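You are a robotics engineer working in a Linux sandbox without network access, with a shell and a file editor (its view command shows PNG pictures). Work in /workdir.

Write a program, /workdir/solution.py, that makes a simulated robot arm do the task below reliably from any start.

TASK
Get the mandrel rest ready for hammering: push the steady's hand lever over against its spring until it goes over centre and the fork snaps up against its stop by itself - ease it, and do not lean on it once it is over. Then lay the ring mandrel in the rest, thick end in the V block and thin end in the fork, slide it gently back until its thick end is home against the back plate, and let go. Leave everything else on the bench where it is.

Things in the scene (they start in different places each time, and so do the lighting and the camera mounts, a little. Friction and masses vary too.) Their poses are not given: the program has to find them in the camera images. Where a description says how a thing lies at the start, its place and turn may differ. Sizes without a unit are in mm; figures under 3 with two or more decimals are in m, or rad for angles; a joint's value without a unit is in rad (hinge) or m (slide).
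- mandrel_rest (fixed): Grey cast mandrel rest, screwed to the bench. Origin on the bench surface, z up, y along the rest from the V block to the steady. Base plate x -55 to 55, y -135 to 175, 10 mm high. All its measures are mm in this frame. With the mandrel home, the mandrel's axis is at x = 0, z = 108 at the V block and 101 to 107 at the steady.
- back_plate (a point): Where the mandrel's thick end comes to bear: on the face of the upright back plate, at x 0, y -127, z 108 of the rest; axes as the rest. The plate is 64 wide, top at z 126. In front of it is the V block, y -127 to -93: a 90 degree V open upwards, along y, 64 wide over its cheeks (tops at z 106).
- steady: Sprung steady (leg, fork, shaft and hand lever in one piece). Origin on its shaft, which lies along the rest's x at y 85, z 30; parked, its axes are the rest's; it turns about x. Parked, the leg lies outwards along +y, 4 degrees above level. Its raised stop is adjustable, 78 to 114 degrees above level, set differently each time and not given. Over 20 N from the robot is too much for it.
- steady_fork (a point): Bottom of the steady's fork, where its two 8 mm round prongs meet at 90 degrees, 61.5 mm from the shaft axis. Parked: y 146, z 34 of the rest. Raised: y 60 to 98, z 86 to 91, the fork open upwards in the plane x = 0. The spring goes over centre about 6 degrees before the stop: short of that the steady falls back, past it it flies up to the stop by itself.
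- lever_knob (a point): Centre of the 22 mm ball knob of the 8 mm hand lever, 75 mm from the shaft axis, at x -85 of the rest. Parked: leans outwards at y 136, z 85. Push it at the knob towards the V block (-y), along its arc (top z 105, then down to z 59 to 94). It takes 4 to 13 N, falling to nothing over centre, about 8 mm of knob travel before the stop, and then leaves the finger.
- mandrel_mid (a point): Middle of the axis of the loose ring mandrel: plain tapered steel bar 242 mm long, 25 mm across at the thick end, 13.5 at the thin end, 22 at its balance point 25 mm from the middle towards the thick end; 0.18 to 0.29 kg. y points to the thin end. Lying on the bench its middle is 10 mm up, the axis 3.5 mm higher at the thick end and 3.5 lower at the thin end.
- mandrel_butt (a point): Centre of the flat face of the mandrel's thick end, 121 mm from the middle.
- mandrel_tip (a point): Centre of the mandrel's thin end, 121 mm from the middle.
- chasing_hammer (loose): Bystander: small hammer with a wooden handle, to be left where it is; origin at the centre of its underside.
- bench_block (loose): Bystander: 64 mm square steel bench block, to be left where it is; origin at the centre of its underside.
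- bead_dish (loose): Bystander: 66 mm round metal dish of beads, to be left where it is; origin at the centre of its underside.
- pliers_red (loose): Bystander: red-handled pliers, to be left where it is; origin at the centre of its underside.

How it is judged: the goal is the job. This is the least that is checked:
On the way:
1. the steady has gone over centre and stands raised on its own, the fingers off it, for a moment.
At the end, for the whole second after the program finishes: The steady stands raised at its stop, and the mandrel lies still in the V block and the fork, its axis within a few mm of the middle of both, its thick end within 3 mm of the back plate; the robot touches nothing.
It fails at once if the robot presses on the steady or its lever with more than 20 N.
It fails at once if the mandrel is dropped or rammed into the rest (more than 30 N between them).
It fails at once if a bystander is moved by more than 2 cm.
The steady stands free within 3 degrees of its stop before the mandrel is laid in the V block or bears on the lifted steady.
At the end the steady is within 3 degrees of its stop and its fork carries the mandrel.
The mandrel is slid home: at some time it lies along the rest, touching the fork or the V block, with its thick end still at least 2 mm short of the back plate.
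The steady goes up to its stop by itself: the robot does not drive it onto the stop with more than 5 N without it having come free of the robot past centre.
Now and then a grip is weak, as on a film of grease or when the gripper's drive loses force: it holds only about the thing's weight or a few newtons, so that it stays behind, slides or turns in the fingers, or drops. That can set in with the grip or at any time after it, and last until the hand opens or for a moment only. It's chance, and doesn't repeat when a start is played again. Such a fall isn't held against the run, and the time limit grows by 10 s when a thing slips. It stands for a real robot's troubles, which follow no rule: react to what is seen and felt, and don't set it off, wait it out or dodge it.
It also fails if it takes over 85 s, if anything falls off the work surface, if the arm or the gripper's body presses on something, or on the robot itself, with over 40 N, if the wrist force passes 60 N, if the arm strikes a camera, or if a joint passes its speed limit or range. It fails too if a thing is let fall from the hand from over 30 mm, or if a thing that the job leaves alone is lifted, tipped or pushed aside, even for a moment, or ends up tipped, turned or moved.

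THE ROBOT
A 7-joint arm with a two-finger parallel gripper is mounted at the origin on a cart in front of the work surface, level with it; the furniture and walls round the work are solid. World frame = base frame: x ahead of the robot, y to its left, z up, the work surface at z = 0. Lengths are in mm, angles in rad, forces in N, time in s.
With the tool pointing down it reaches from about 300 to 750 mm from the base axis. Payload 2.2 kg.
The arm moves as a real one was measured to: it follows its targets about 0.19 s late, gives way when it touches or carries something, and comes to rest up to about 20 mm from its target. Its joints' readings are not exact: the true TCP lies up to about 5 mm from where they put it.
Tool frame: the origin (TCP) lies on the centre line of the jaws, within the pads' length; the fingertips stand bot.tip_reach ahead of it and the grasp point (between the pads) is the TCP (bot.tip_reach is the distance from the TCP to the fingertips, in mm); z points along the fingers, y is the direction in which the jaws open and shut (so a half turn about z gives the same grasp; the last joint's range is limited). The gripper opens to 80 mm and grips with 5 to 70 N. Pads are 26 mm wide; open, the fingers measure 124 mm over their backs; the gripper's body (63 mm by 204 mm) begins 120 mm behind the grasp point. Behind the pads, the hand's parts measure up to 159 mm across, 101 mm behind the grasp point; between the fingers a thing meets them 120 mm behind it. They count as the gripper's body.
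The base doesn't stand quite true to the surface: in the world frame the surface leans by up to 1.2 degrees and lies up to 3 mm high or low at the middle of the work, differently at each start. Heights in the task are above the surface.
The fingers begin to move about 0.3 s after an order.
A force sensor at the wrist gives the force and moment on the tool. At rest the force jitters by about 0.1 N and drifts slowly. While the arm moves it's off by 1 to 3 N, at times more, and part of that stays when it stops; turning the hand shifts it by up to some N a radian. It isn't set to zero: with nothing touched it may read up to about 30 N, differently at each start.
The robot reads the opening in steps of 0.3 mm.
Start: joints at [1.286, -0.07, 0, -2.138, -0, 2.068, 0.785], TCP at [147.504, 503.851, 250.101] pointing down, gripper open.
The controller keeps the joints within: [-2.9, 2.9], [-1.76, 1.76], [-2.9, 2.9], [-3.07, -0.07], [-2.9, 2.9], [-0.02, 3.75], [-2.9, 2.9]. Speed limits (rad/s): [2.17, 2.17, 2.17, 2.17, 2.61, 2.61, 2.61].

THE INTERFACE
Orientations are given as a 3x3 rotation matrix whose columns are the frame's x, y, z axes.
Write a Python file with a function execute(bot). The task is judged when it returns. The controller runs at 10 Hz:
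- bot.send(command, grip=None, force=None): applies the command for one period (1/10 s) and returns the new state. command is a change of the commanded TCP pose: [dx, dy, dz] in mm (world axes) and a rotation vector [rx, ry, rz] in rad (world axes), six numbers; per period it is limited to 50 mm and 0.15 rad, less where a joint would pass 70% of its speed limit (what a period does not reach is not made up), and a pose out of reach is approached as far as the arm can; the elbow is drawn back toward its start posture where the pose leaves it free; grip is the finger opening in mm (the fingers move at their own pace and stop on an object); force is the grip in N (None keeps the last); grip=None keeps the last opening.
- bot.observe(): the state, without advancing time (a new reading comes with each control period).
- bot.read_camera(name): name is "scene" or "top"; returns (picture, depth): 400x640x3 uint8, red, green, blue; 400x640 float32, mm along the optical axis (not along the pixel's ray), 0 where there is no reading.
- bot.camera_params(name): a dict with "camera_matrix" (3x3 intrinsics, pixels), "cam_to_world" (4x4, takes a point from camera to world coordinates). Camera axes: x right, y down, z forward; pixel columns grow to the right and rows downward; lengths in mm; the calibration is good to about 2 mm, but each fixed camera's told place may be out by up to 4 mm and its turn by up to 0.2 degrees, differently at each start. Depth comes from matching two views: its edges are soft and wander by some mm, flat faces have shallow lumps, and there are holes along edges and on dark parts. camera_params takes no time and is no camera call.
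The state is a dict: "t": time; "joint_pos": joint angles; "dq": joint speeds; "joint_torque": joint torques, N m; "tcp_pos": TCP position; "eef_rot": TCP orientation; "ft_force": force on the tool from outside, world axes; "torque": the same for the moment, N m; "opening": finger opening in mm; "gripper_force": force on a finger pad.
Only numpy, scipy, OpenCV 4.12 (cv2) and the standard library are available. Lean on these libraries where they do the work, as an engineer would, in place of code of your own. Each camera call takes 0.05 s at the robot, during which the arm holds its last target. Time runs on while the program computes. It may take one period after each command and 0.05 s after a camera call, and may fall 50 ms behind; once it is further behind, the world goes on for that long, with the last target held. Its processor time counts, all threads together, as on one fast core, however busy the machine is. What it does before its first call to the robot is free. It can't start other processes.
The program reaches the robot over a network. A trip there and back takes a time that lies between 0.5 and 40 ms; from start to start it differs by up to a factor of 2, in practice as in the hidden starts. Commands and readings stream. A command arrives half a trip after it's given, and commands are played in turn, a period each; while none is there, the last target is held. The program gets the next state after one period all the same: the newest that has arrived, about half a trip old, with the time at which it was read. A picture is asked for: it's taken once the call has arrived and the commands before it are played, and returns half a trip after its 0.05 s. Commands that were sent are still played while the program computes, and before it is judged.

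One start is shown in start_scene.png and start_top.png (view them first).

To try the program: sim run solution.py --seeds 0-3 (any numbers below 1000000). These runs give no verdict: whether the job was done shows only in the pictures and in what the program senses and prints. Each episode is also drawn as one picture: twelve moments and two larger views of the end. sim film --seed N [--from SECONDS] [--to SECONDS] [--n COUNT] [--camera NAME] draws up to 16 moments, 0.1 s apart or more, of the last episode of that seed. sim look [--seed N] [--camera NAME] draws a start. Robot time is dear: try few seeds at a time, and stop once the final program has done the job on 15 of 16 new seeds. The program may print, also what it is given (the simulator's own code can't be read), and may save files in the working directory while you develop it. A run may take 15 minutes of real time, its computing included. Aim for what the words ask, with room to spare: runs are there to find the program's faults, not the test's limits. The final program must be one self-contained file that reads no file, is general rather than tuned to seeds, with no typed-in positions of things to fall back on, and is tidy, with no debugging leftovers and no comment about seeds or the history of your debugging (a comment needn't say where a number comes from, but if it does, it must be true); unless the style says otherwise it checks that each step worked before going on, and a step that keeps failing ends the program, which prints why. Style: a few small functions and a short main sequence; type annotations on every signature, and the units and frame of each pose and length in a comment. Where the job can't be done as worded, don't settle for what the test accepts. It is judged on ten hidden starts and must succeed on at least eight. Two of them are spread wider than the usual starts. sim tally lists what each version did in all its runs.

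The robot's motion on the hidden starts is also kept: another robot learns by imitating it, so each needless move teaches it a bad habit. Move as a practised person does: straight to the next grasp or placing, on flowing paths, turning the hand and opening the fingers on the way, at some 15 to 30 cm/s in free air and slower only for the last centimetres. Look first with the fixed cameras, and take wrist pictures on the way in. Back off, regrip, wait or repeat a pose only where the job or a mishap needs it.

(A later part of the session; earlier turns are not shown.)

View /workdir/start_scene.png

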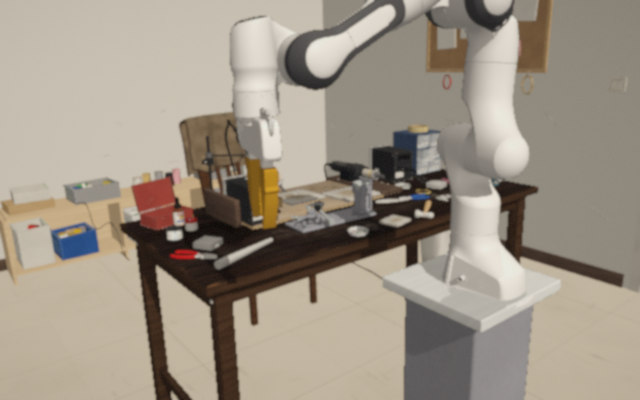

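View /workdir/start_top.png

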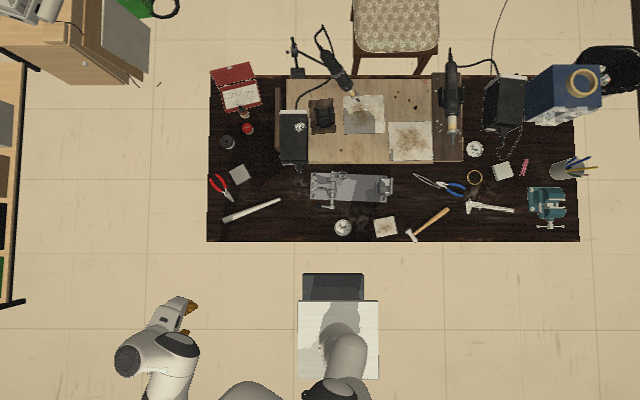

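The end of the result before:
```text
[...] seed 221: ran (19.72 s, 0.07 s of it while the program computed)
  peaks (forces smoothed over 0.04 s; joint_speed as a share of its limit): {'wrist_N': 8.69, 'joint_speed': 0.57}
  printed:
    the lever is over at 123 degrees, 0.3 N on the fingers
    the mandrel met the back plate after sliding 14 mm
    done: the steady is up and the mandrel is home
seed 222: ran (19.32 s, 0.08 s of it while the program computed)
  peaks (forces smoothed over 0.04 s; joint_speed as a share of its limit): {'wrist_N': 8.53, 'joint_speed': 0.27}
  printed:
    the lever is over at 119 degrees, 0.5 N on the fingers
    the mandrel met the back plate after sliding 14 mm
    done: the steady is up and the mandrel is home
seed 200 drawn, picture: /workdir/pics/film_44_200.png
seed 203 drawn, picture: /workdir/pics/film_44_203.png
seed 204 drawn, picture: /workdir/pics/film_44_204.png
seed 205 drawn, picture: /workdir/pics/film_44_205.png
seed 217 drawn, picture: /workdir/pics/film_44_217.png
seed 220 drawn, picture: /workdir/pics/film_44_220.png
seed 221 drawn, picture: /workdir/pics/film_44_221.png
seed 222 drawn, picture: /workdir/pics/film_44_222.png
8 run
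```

```bash
cd /workdir; cat > v7.py <<'E'
import cv2,numpy as np,sys,glob
rows=[]
for s in map(int,sys.argv[1:]):
    f=cv2.imread(sorted(glob.glob('pics/film_*_%d.png'%s))[-1]);H,W=f.shape[:2]
    top=cv2.resize(f[675:,:600],(640,480));sc=f[675:,600:]
    a=cv2.imread('pics/look_%d.png'%(s-197))
    k=480/400;a=cv2.resize(a,None,fx=k,fy=k)[:,64:704]
    sl=np.s_[165:315,160:480]
    rows.append(np.hstack([cv2.resize(x,(640,300),interpolation=2) for x in(a[sl],top[sl],sc[185:275,225:417])]))
cv2.imwrite('a.png',np.vstack(rows[:4]));cv2.imwrite('b.png',np.vstack(rows[4:]))
E
python3 v7.py 200 203 204 205 217 220 221 222; sim film --seed 203 --from 10.5 --to 19 --n 12
```

View /workdir/a.png

View /workdir/b.png

```text
picture: /workdir/pics/part_1_203.png
```

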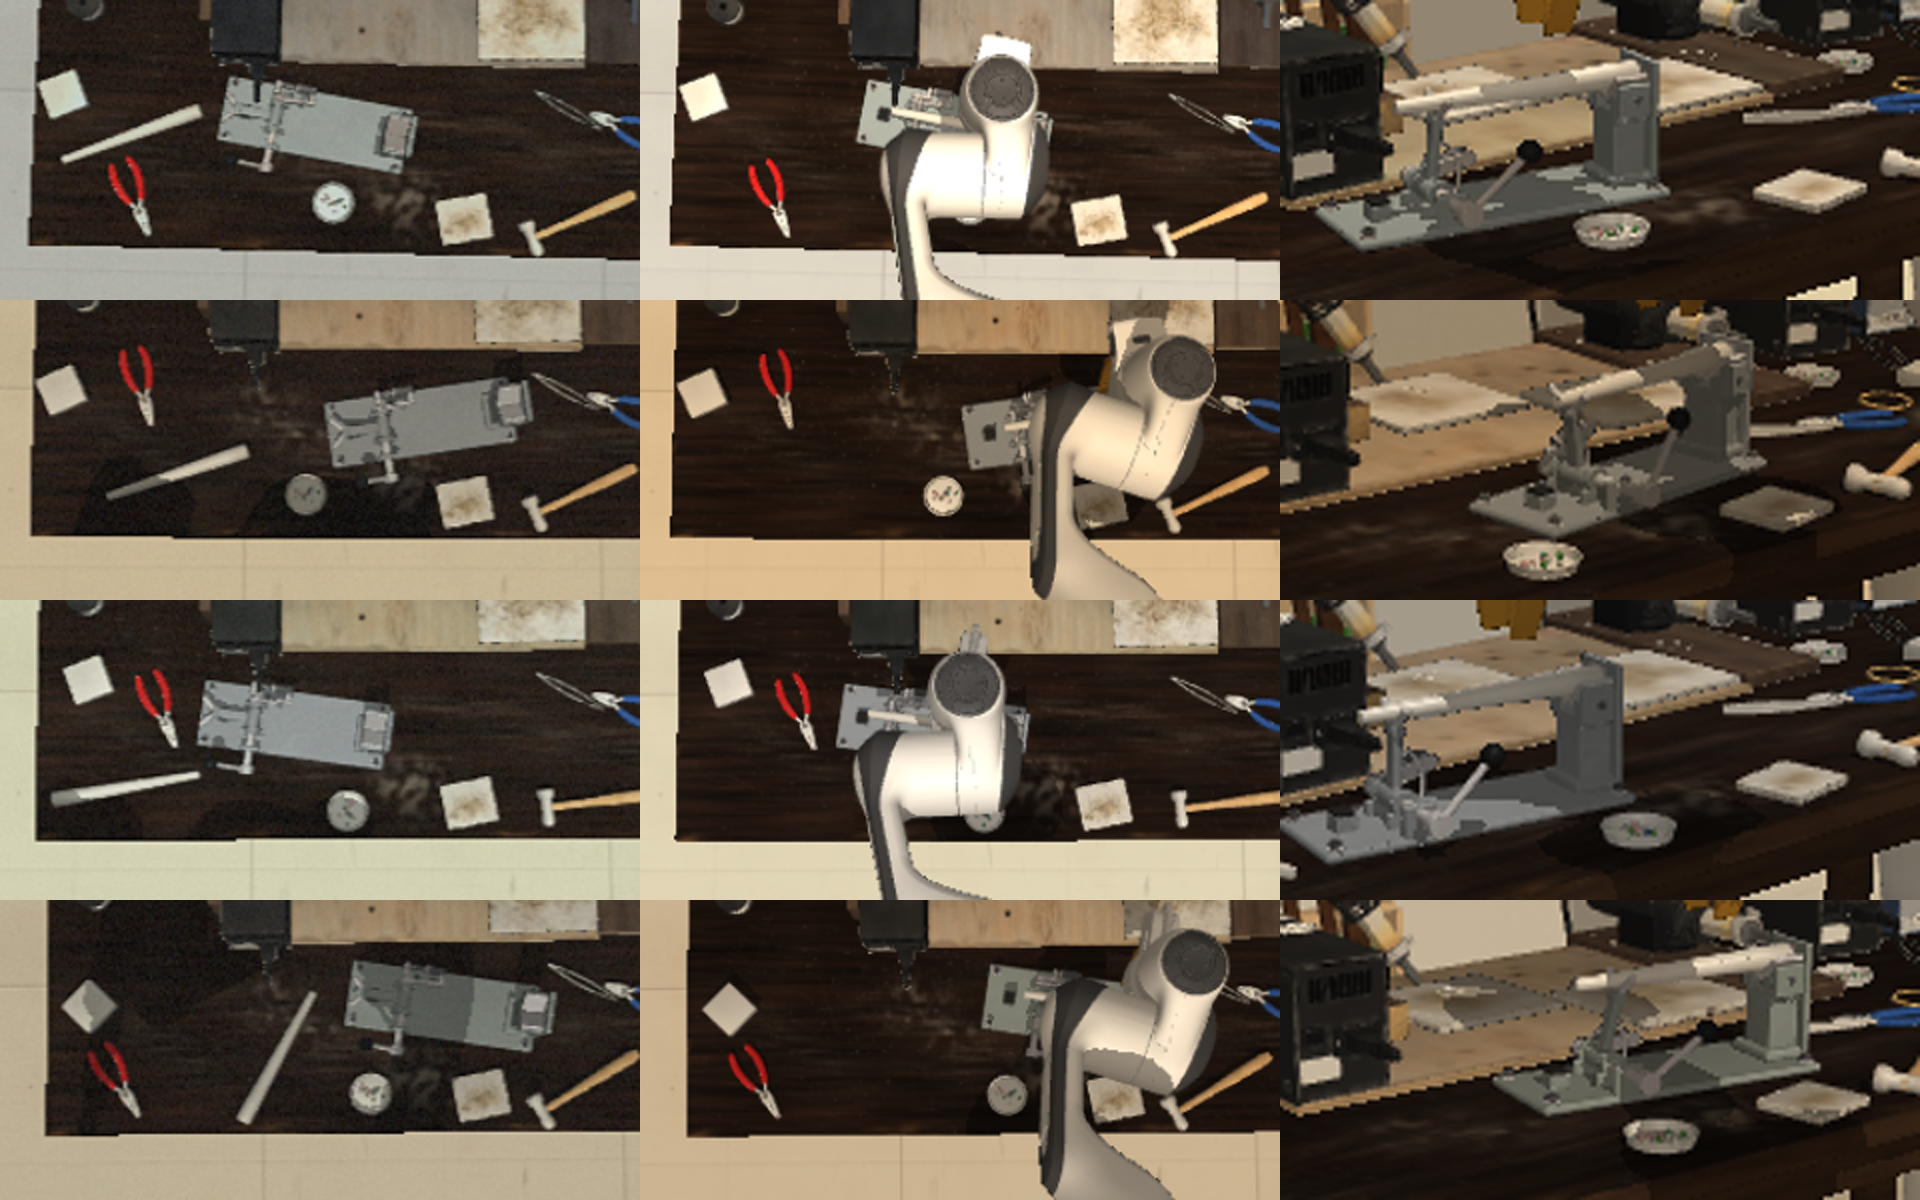

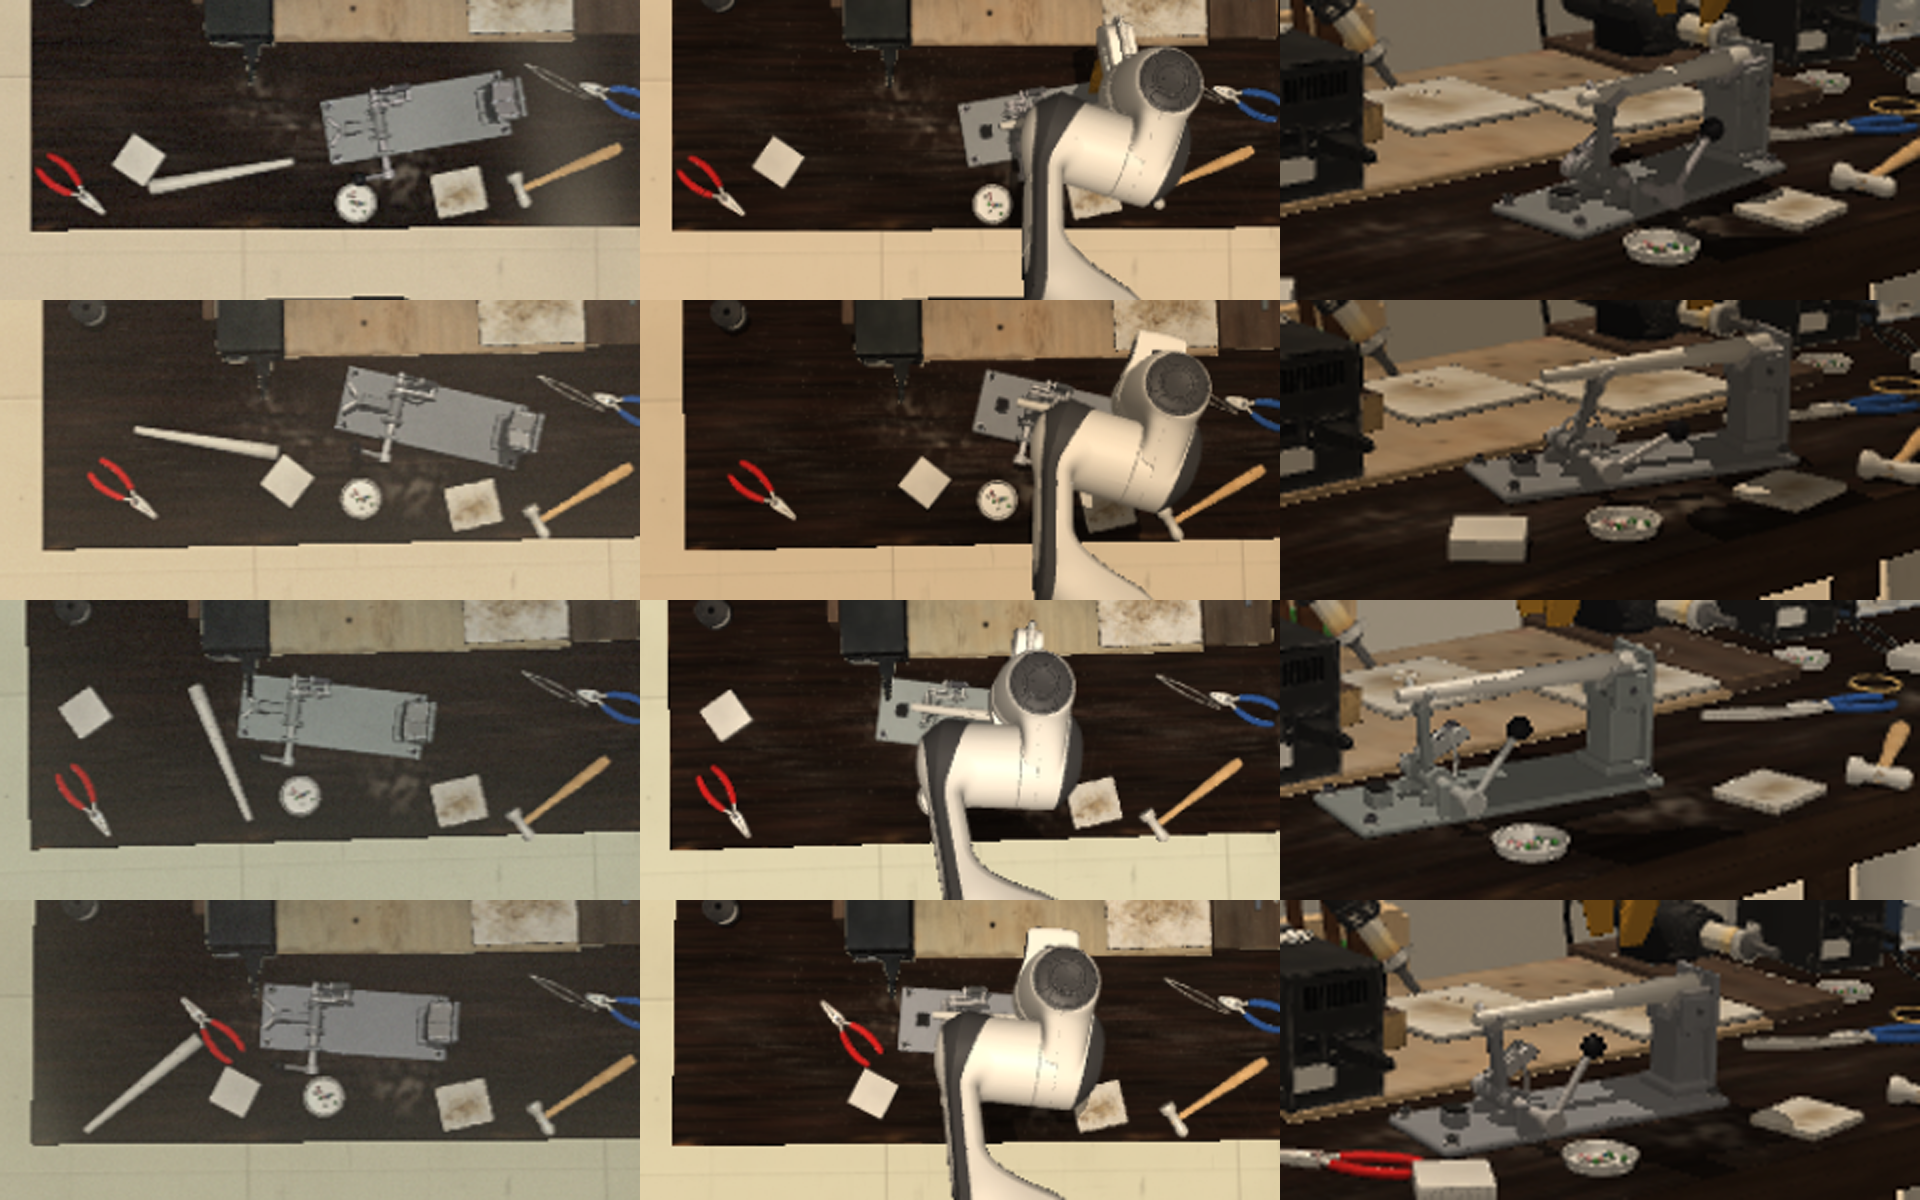

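```bash
cd /workdir && md5sum solution.py && sim run solution.py --seeds 201,207,208,212,214,216,219,223 2>&1 | tail -120
```

View /workdir/pics/part_1_203.png

```text
1f7e1f5ac8e9e5a57bfddebe3895789b  solution.py
seed 201: ran (20.58 s, 0.12 s of it while the program computed)
  peaks (forces smoothed over 0.04 s; joint_speed as a share of its limit): {'wrist_N': 8.72, 'joint_speed': 0.45}
  printed:
    the lever is over at 128 degrees, 0.5 N on the fingers
    the mandrel met the back plate after sliding 10 mm
    done: the steady is up and the mandrel is home
seed 207: ran (22.02 s, 0.07 s of it while the program computed)
  peaks (forces smoothed over 0.04 s; joint_speed as a share of its limit): {'wrist_N': 9.14, 'joint_speed': 0.44}
  printed:
    the lever is over at 134 degrees, 0.9 N on the fingers
    the mandrel met the back plate after sliding 16 mm
    done: the steady is up and the mandrel is home
seed 208: ran (21.13 s, 0.09 s of it while the program computed)
  peaks (forces smoothed over 0.04 s; joint_speed as a share of its limit): {'wrist_N': 8.85, 'joint_speed': 0.3}
  printed:
    the lever is over at 148 degrees, 0.6 N on the fingers
    the mandrel met the back plate after sliding 16 mm
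    done: the steady is up and the mandrel is home
seed 212: ran (21.62 s, 0.09 s of it while the program computed)
  peaks (forces smoothed over 0.04 s; joint_speed as a share of its limit): {'wrist_N': 8.57, 'joint_speed': 0.42}
  printed:
    the lever is over at 126 degrees, 0.2 N on the fingers
    the mandrel met the back plate after sliding 11 mm
    done: the steady is up and the mandrel is home
seed 214: ran (21.02 s, 0.07 s of it while the program computed)
  peaks (forces smoothed over 0.04 s; joint_speed as a share of its limit): {'wrist_N': 8.38, 'joint_speed': 0.7}
  printed:
    the lever is over at 145 degrees, 0.4 N on the fingers
    the mandrel met the back plate after sliding 19 mm
    done: the steady is up and the mandrel is home
seed 216: ran (19.82 s, 0.07 s of it while the program computed)
  peaks (forces smoothed over 0.04 s; joint_speed as a share of its limit): {'wrist_N': 8.78, 'joint_speed': 0.59}
  printed:
    the lever is over at 130 degrees, 0.7 N on the fingers
    the mandrel met the back plate after sliding 15 mm
    done: the steady is up and the mandrel is home
seed 219: ran (21.22 s, 0.08 s of it while the program computed)
  peaks (forces smoothed over 0.04 s; joint_speed as a share of its limit): {'wrist_N': 8.11, 'joint_speed': 0.44}
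  printed:
    the lever is over at 125 degrees, 0.4 N on the fingers
    the mandrel met the back plate after sliding 17 mm
    done: the steady is up and the mandrel is home
seed 223: ran (19.92 s, 0.07 s of it while the program computed)
  peaks (forces smoothed over 0.04 s; joint_speed as a share of its limit): {'wrist_N': 8.27, 'joint_speed': 0.42}
  printed:
    the lever is over at 124 degrees, 0.4 N on the fingers
    the mandrel met the back plate after sliding 15 mm
    done: the steady is up and the mandrel is home
seed 201 drawn, picture: /workdir/pics/film_52_201.png
seed 207 drawn, picture: /workdir/pics/film_52_207.png
seed 208 drawn, picture: /workdir/pics/film_52_208.png
seed 212 drawn, picture: /workdir/pics/film_52_212.png
seed 214 drawn, picture: /workdir/pics/film_52_214.png
seed 216 drawn, picture: /workdir/pics/film_52_216.png
seed 219 drawn, picture: /workdir/pics/film_52_219.png
seed 223 drawn, picture: /workdir/pics/film_52_223.png
8 run
```

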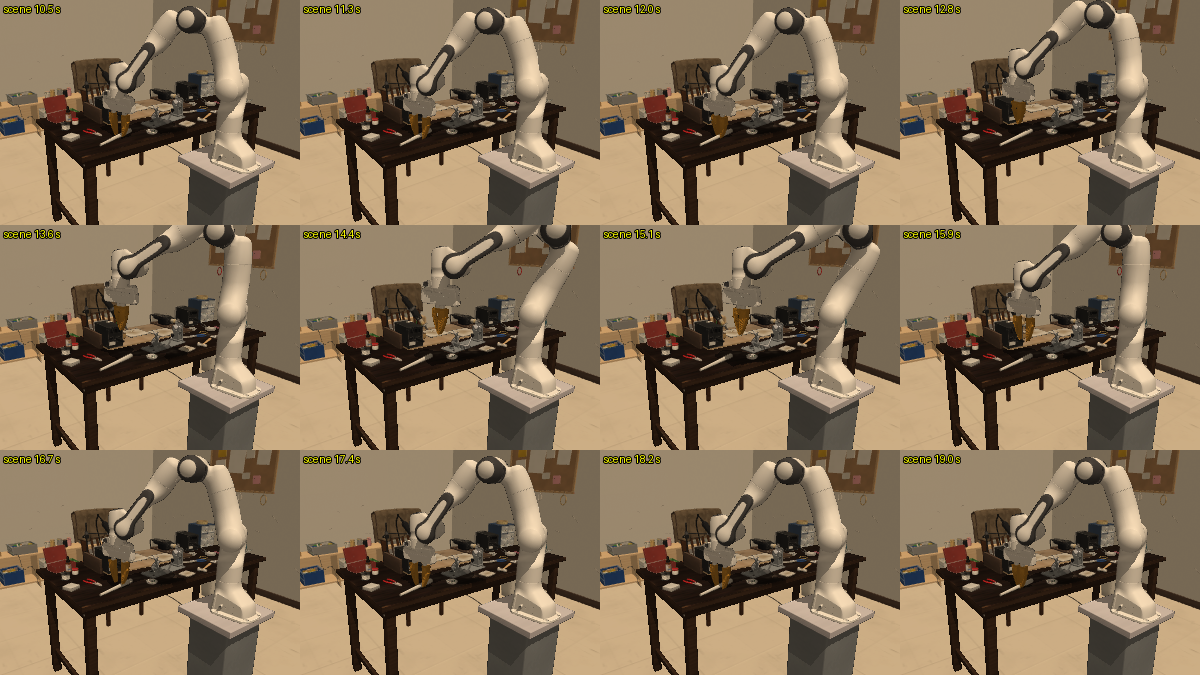

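```bash
cd /workdir && cat v7.py && python3 v7.py 201 207 208 212 214 216 219 223; ls -la a.png b.png; sim tally | tail -40
```

```text
import cv2,numpy as np,sys,glob
rows=[]
for s in map(int,sys.argv[1:]):
    f=cv2.imread(sorted(glob.glob('pics/film_*_%d.png'%s))[-1]);H,W=f.shape[:2]
    top=cv2.resize(f[675:,:600],(640,480));sc=f[675:,600:]
    a=cv2.imread('pics/look_%d.png'%(s-197))
    k=480/400;a=cv2.resize(a,None,fx=k,fy=k)[:,64:704]
    sl=np.s_[165:315,160:480]
    rows.append(np.hstack([cv2.resize(x,(640,300),interpolation=2) for x in(a[sl],top[sl],sc[185:275,225:417])]))
cv2.imwrite('a.png',np.vstack(rows[:4]));cv2.imwrite('b.png',np.vstack(rows[4:]))
-rw-r--r-- 1 agent agent 2667387 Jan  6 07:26 a.png
-rw-r--r-- 1 agent agent 2646515 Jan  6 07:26 b.png
versions 1-6: 25 runs
version 7, dev10.py: 1 runs, on seeds 10; peak wrist force 7 N, highest fall 0 mm, largest shift of a thing to be left alone 0 mm
version 8, dev11.py: 1 runs, on seeds 11; peak wrist force 7 N, highest fall 39 mm, largest shift of a thing to be left alone 0 mm
version 9, dev12.py: 1 runs, on seeds 12; peak wrist force 8 N, highest fall 0 mm, largest shift of a thing to be left alone 0 mm
version 10, dev13.py: 1 runs, on seeds 13; peak wrist force 8 N, highest fall 0 mm, largest shift of a thing to be left alone 0 mm
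version 11, dev11.py: 1 runs, on seeds 11; peak wrist force 20 N, highest fall 39 mm, largest shift of a thing to be left alone 0 mm
version 12, dev14.py: 1 runs, on seeds 14; peak wrist force 8 N, highest fall 87 mm, largest shift of a thing to be left alone 4 mm
version 13, dev15.py: 1 runs, on seeds 15; peak wrist force 8 N, highest fall 0 mm, largest shift of a thing to be left alone 0 mm
version 14, dev16.py: 1 runs, on seeds 16; peak wrist force 8 N, highest fall 0 mm, largest shift of a thing to be left alone 0 mm
version 15, dev11.py: 1 runs, on seeds 11; peak wrist force 8 N, highest fall 22 mm, largest shift of a thing to be left alone 0 mm
version 16, dev17.py: 1 runs, on seeds 17; peak wrist force 10 N, highest fall 2 mm, largest shift of a thing to be left alone 0 mm
version 17, dev1.py: 1 runs, on seeds 1; peak wrist force 9 N, highest fall 22 mm, largest shift of a thing to be left alone 0 mm
version 18, solution.py as it stands: 16 runs, on seeds 200-201,203-205,207-208,212,214,216-217,219-223; peak wrist force 10 N, highest fall 0 mm, largest shift of a thing to be left alone 0 mm
```

View /workdir/a.png

View /workdir/b.png

```bash
cd /workdir && sim tally --help 2>&1 | head; grep -nE "open\(|import |seed|debug" solution.py
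```

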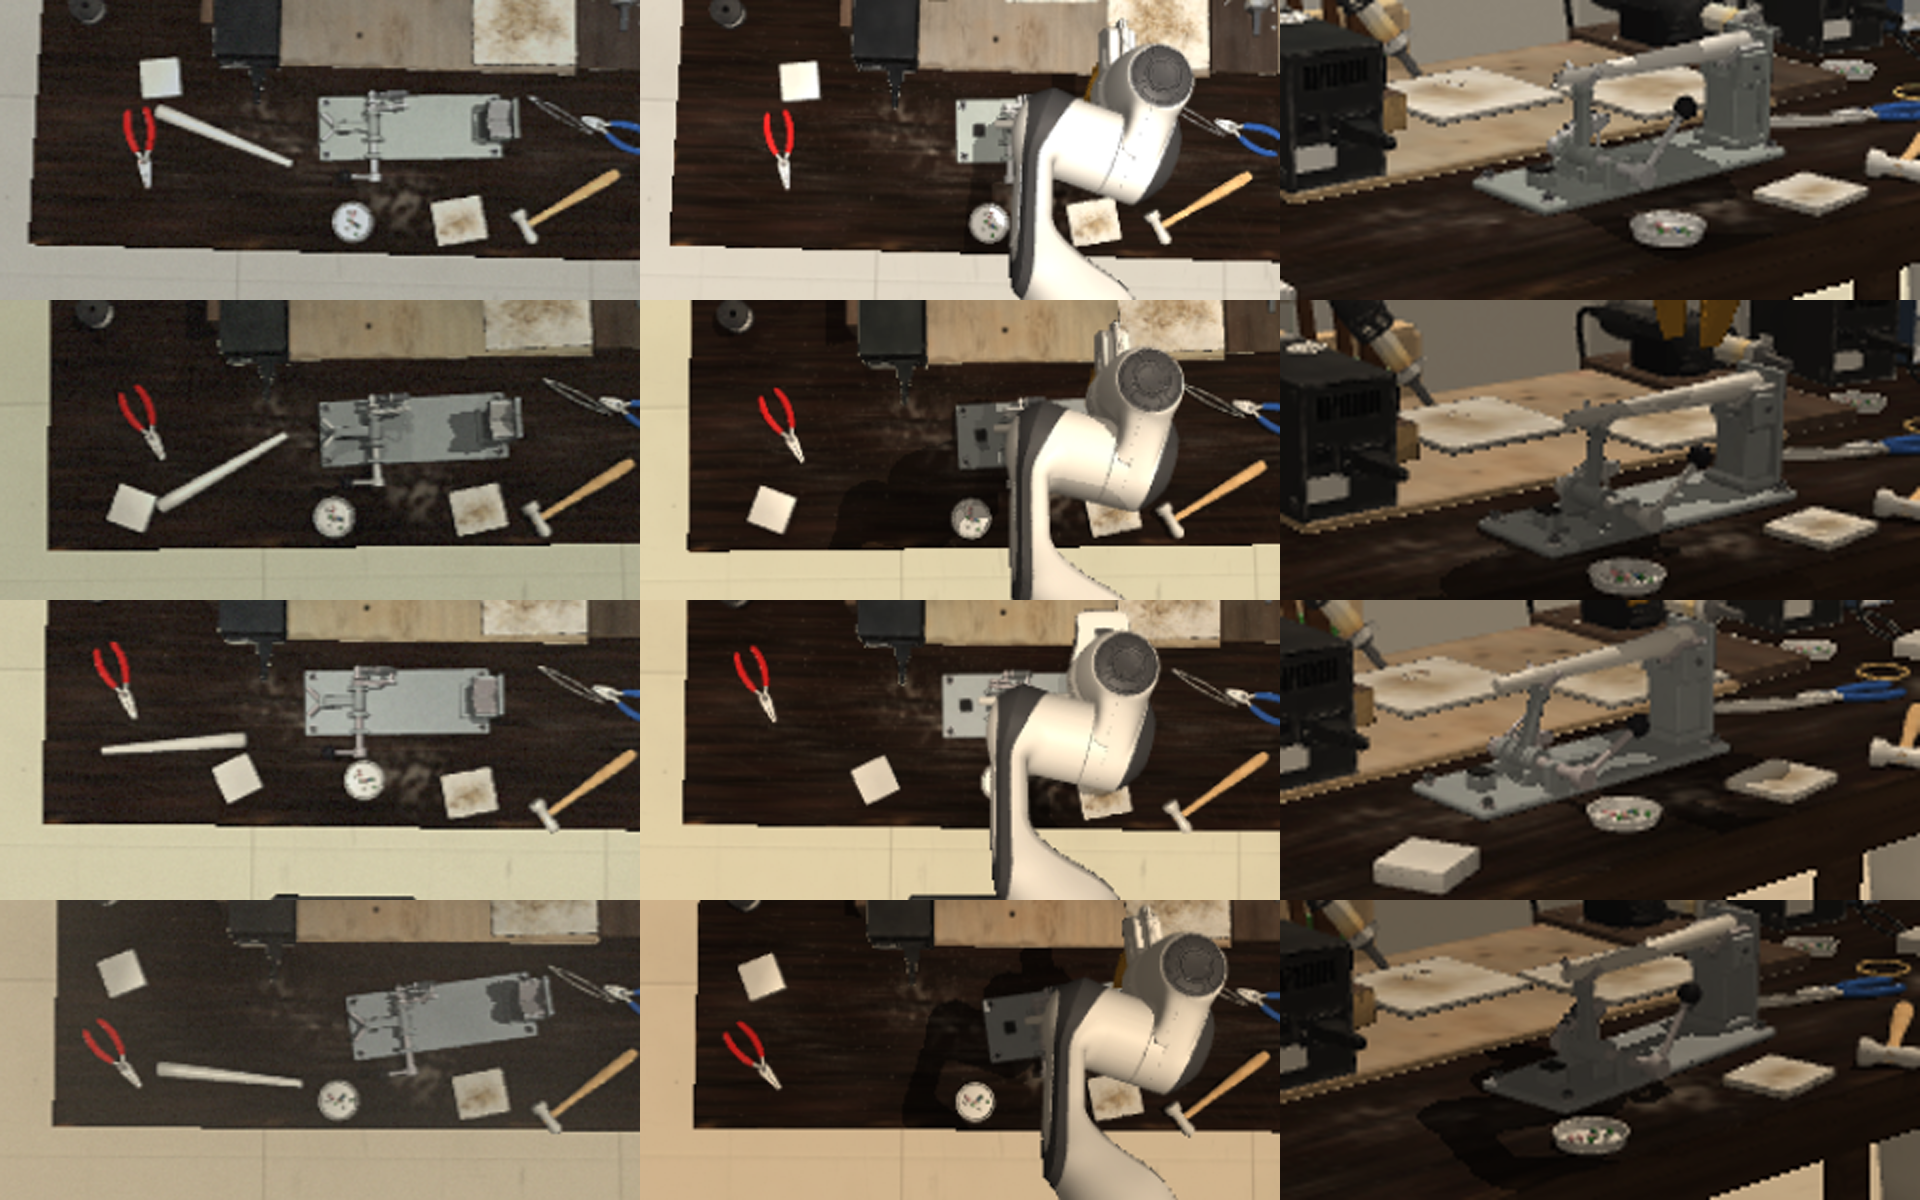

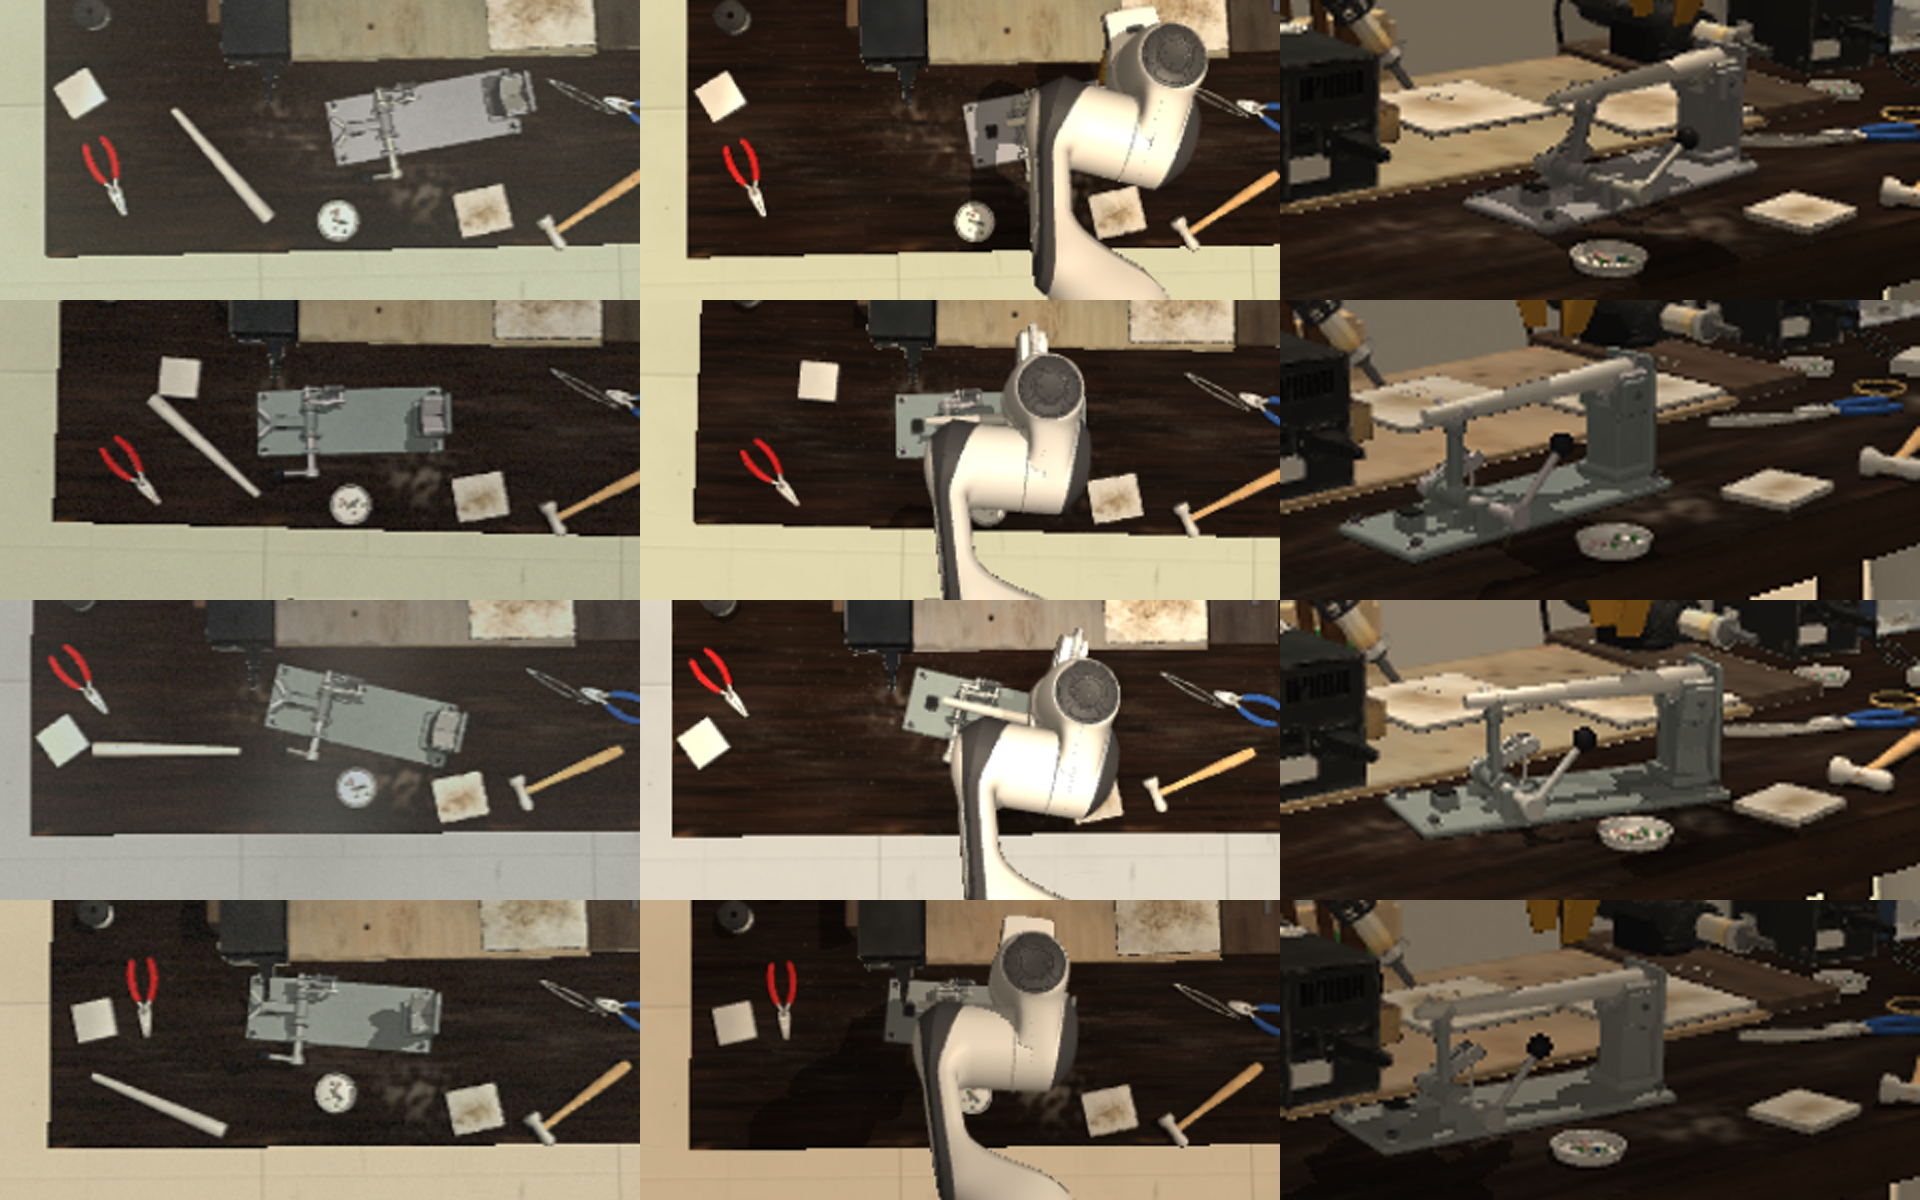

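```text
usage: sim tally [-h] [program]

positional arguments:
  program

options:
  -h, --help  show this help message and exit
7:from collections import deque
8:from dataclasses import dataclass
9:from typing import Any, Callable, Optional
11:import cv2
12:import numpy as np
13:from scipy import ndimage
14:from scipy.optimize import least_squares
15:from scipy.spatial.transform import Rotation
16:from scipy.stats import siegelslopes
```

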